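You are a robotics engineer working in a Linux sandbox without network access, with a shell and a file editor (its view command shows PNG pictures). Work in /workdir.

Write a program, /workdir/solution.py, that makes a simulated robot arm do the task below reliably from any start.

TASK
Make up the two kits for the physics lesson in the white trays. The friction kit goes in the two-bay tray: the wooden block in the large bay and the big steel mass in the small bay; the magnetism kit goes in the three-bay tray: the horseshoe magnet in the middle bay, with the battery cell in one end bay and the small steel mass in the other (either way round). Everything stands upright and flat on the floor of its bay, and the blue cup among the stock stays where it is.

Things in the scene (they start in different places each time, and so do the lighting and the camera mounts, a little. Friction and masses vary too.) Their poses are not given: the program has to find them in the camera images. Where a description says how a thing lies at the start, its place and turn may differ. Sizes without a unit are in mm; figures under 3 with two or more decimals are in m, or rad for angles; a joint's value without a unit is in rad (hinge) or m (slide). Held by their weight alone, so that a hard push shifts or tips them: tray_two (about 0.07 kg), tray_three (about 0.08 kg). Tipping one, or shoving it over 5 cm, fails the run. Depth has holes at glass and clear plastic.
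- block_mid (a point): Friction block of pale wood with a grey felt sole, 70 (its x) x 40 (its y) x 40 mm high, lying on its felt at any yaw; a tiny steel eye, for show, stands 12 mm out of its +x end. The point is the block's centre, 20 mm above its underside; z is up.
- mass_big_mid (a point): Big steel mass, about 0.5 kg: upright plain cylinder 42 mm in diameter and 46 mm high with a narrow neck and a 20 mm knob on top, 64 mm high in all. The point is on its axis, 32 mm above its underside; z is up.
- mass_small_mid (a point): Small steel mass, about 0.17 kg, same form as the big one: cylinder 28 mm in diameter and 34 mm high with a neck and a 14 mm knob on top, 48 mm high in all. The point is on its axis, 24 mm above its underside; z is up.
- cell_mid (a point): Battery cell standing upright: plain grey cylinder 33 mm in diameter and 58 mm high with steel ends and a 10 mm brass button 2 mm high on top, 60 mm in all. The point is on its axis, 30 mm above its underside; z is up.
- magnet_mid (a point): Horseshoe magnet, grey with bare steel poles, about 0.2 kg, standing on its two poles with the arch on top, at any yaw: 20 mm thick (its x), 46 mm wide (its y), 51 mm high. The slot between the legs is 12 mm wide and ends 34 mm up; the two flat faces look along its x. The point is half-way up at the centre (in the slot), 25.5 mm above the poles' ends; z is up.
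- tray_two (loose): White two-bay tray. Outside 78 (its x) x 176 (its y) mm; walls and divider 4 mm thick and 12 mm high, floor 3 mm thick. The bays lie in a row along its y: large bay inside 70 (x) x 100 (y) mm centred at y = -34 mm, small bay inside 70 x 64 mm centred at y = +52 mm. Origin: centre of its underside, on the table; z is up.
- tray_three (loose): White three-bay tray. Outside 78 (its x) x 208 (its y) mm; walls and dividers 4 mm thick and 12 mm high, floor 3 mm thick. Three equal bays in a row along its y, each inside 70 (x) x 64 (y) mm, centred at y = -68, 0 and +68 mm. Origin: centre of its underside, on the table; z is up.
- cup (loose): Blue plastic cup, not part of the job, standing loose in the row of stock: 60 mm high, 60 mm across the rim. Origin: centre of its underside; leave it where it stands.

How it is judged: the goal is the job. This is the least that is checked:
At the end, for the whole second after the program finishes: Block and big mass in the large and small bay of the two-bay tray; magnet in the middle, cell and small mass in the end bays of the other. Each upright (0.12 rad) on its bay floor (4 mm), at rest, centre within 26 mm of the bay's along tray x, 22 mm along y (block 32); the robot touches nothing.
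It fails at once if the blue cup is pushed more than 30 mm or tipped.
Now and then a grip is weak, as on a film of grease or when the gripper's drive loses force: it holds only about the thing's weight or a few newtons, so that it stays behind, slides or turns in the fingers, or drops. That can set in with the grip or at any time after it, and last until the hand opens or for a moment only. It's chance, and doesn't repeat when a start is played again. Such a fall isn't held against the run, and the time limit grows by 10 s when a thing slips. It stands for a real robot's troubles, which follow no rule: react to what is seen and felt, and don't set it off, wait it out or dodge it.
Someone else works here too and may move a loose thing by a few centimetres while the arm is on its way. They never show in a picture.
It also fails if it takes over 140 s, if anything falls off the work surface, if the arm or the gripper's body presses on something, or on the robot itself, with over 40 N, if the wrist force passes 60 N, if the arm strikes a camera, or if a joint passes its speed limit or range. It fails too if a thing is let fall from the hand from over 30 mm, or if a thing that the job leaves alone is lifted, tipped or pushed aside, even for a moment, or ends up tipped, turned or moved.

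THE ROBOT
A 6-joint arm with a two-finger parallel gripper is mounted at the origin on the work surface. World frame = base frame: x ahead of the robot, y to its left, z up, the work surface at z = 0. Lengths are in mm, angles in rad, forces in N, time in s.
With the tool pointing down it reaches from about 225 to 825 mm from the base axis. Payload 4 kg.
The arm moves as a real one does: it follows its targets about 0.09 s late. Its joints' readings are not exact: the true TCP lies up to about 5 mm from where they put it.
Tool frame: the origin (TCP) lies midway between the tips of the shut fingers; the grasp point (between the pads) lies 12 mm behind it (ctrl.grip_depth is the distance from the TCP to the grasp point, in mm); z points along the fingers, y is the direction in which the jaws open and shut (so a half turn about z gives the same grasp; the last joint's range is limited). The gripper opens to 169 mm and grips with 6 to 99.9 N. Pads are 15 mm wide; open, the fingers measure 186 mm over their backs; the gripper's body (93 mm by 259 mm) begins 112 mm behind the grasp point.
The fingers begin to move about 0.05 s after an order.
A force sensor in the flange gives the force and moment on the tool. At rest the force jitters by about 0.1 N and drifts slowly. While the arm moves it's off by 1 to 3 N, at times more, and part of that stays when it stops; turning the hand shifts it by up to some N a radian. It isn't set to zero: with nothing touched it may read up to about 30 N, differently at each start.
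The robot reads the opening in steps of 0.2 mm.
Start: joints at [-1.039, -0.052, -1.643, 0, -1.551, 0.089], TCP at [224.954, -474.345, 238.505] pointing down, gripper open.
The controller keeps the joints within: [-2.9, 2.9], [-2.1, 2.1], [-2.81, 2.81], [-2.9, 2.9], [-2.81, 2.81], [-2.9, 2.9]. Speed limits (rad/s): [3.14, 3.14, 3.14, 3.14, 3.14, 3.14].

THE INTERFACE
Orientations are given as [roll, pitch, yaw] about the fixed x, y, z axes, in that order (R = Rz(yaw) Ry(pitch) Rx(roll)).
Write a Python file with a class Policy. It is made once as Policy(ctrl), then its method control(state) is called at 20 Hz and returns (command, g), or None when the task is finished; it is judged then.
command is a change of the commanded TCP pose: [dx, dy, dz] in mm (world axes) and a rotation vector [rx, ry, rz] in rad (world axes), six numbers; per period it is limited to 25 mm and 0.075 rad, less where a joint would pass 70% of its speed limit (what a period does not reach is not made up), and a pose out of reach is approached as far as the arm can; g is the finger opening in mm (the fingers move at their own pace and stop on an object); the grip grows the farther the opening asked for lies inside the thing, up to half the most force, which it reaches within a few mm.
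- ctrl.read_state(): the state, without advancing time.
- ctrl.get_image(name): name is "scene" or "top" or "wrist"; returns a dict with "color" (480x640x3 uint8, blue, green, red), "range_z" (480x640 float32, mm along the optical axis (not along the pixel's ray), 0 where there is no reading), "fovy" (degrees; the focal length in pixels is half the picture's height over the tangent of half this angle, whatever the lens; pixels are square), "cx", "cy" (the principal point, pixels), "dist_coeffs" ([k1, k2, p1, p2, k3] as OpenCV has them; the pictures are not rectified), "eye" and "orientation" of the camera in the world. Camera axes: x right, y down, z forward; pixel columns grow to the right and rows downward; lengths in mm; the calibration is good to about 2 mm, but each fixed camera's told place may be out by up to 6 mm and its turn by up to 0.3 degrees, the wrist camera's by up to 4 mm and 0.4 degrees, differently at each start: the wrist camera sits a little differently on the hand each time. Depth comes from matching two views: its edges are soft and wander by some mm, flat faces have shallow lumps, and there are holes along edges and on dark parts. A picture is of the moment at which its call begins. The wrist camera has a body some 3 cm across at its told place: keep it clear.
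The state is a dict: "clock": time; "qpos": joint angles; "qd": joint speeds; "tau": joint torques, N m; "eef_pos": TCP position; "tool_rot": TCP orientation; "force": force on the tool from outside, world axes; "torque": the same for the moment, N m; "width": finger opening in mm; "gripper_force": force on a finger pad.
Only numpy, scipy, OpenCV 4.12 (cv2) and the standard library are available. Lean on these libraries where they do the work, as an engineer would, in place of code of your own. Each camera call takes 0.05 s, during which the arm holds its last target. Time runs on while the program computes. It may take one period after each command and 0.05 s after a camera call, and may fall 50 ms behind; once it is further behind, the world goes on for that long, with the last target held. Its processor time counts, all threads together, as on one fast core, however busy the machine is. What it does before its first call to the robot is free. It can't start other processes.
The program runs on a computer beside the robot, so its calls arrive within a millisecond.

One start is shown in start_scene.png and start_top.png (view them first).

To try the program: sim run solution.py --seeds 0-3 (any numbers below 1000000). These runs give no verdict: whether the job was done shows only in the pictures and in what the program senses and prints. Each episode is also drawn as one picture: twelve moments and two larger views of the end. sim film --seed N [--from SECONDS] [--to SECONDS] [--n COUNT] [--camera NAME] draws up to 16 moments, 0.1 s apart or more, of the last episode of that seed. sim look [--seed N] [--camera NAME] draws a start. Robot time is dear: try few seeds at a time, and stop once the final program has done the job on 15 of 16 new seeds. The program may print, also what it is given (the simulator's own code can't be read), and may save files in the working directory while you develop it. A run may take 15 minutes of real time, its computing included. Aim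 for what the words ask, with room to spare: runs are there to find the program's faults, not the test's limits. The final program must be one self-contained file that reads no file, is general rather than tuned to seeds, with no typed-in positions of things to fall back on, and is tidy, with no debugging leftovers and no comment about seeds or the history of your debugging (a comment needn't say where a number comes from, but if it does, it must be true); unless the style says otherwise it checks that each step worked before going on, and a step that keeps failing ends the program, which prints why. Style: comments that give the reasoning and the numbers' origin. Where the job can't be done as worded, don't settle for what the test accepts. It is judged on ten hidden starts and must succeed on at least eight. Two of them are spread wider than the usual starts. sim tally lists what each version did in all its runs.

View /workdir/start_scene.png

View /workdir/start_top.png

```bash
cd /workdir; ls -la; sim --help; sim run --help; sim look --help; sim film --help; python3 -V; nproc
```

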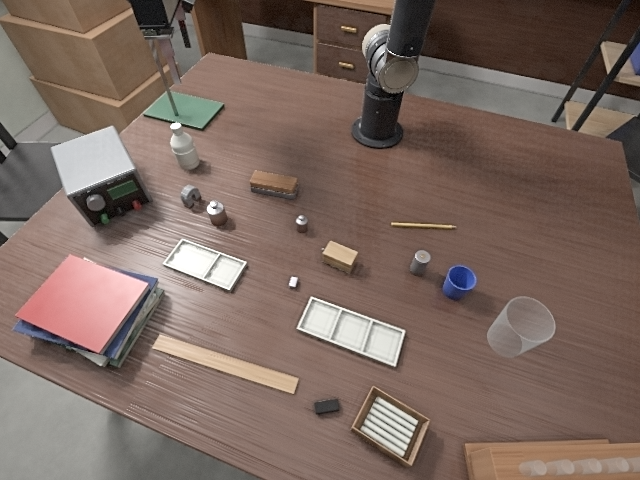

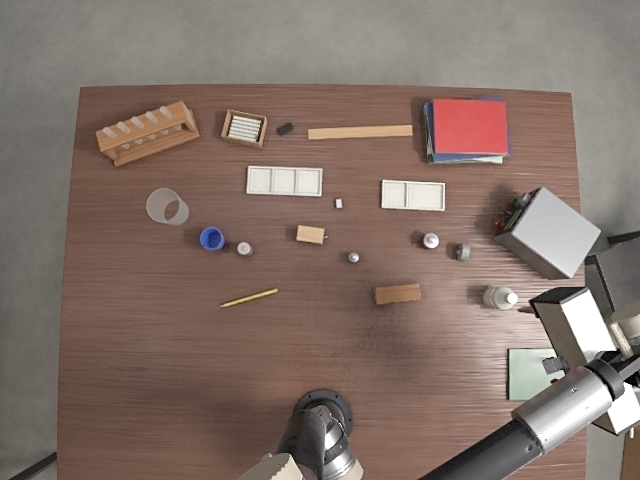

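```text
total 820
drwxr-xr-x  3 agent agent   4096 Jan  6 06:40 .
drwxr-xr-x 23 root  root    4096 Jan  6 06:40 ..
drwxr-xr-x  2 agent agent   4096 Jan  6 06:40 pics
-rw-r--r--  1 agent agent 438308 Jan  1  1970 start_scene.png
-rw-r--r--  1 agent agent 383170 Jan  1  1970 start_top.png
usage: sim [-h] {run,look,film,tally} ...

positional arguments:
  {run,look,film,tally}

options:
  -h, --help            show this help message and exit
usage: sim run [-h] [--seeds SEEDS] [--film] program

positional arguments:
  program

options:
  -h, --help     show this help message and exit
  --seeds SEEDS
  --film
usage: sim look [-h] [--seed SEED] [--camera CAMERA]

options:
  -h, --help       show this help message and exit
  --seed SEED
  --camera CAMERA
usage: sim film [-h] [--seed SEED] [--from START] [--to STOP] [--n N]
                [--camera CAMERA]

options:
  -h, --help       show this help message and exit
  --seed SEED
  --from START
  --to STOP
  --n N
  --camera CAMERA
Python 3.13.15
4
```

```bash
cd /workdir; for s in 1 2 3 4 5 6; do sim look --seed $s --camera top; done; sim look --seed 1 --camera wrist; ls pics; python3 -c "import cv2,scipy,numpy;print(cv2.__version__,scipy.__version__,numpy.__version__)"; python3 -c "import matplotlib"
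```

```text
picture: /workdir/pics/look_1.png
picture: /workdir/pics/look_2.png
picture: /workdir/pics/look_3.png
picture: /workdir/pics/look_4.png
picture: /workdir/pics/look_5.png
picture: /workdir/pics/look_6.png
picture: /workdir/pics/look_7.png
look_1.png
look_2.png
look_3.png
look_4.png
look_5.png
look_6.png
look_7.png
4.12.0 1.16.1 2.3.5
Traceback (most recent call last):
  File "<string>", line 1, in <module>
    import matplotlib
ModuleNotFoundError: No module named 'matplotlib'
```

```bash
cd /workdir; python3 -c "
import cv2,numpy as np
I=[cv2.imread(f'pics/look_{i}.png') for i in range(1,8)]
print([i.shape for i in I])
cv2.imwrite('m.png',np.vstack([np.hstack(I[0:2]),np.hstack(I[2:4]),np.hstack(I[4:6])]))"
```

View /workdir/m.png

View /workdir/pics/look_7.png

```text
[(480, 640, 3), (480, 640, 3), (480, 640, 3), (480, 640, 3), (480, 640, 3), (480, 640, 3), (480, 640, 3)]
```

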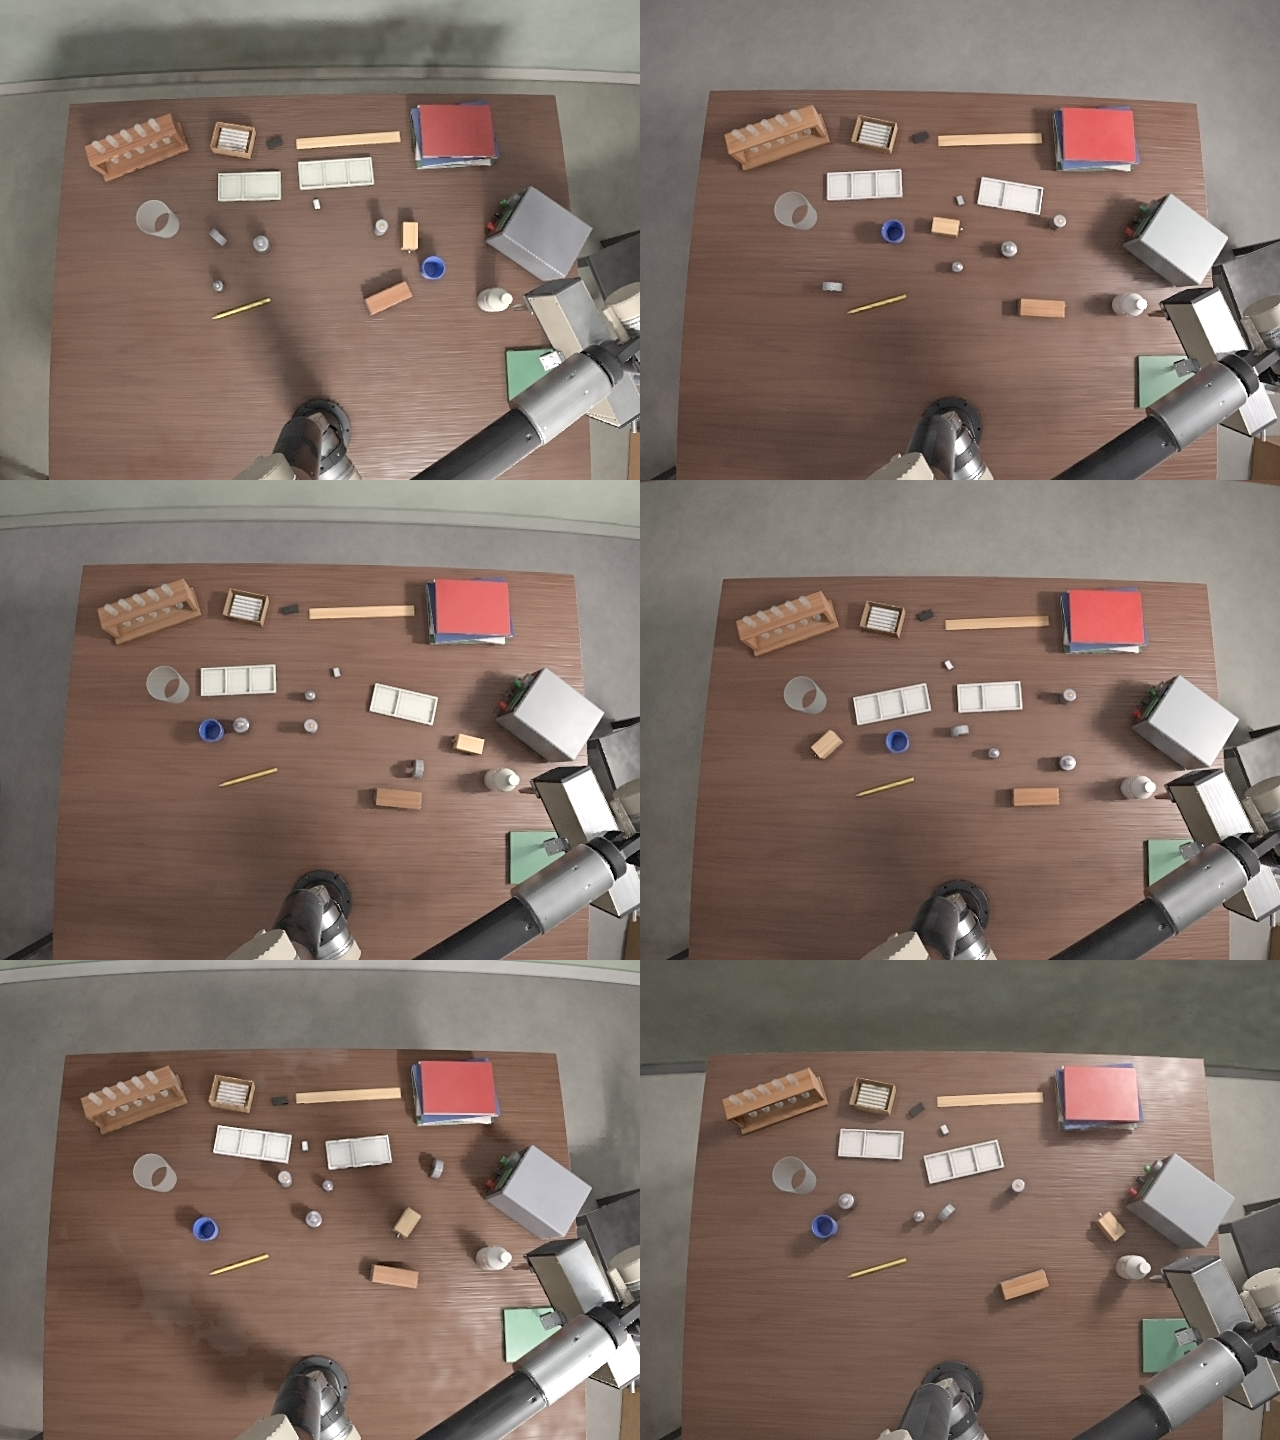

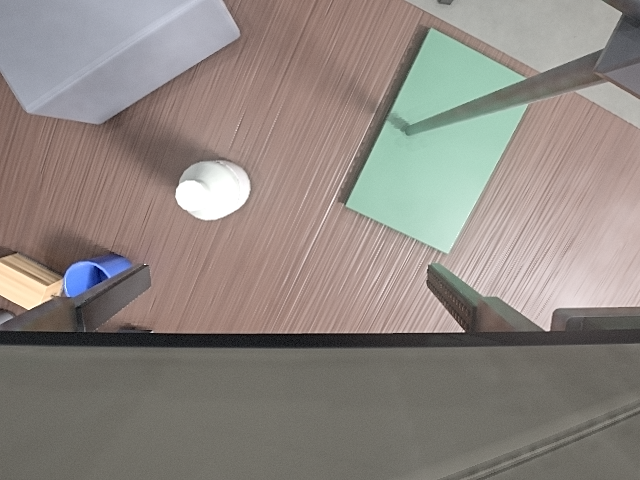

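```bash
cd /workdir; mkdir -p d; cat > probe.py <<'E'
import numpy as np, pickle, time
class Policy:
    def __init__(s,c):
        s.c=c; st=c.read_state(); print(st, c.grip_depth, [a for a in dir(c) if a[0]!='_'])
        D={n:c.get_image(n) for n in ('top','scene','wrist')}
        for n in D: print(n,{k:v for k,v in D[n].items() if k not in('color','range_z')})
        D['st']=st
        pickle.dump(D,open('d/start.pkl','wb'))
    def control(s,st): return None
E
sim run probe.py --seeds 1
```

```text
seed 1: ran (1.45 s)
  peaks (forces smoothed over 0.04 s; joint_speed as a share of its limit): {'wrist_N': 0.02, 'joint_speed': 0.0}
  printed:
    {'clock': 0.0, 'qpos': array([-1.03962942, -0.05251909, -1.64327044,  0.00352148, -1.55258854,
            0.08875265]), 'qd': array([-1.43699381e-04,  6.15789221e-05,  7.50666257e-05,  1.64462528e-04,
            9.07177333e-05,  8.36268641e-04]), 'tau': array([  0.06766116, -24.53278081,  26.76493881,  -1.37847545,
             0.09182098,   0.15455131]), 'eef_pos': array([ 225.58775338, -473.14680845,  238.29421667]), 'tool_rot': array([-3.13824061e+00,  2.05254742e-03, -1.12844582e+00]), 'force': array([  1.5396932 , -10.62229259,  -4.71381513]), 'torque': array([0.03864592, 0.01360682, 0.00429717]), 'gripper_force': 0.0, 'width': 169.09199999999998} 11.5 ['MotionError', 'get_image', 'grip_depth', 'read_state']
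    top {'fovy': 57.253012486044796, 'cx': 314.9177405873127, 'cy': 241.00936693302566, 'dist_coeffs': array([-0.1031173,  0.       ,  0.       ,  0.       ,  0.       ]), 'eye': array([ 305.14723075,    9.95034067, 1201.14034867]), 'orientation': array([-2.9804859 ,  0.00398997, -1.59073409])}
    scene {'fovy': 67.39833961809983, 'cx': 321.1176062965323, 'cy': 239.566438475446, 'dist_coeffs': array([-0.0329776,  0.       ,  0.       ,  0.       ,  0.       ]), 'eye': array([927.40526739, 102.99529321, 711.52545491]), 'orientation': array([-2.55062351, -0.00631633,  1.76312529])}
    wrist {'fovy': 64.3239197547364, 'cx': 318.7136067824941, 'cy': 235.71976439942534, 'dist_coeffs': array([-0.04710025,  0.        ,  0.        ,  0.        ,  0.        ]), 'eye': array([ 238.86618422, -543.65213875,  461.5409684 ]), 'orientation': array([ 2.93658874,  0.00325567, -2.69903638])}
1 run
```

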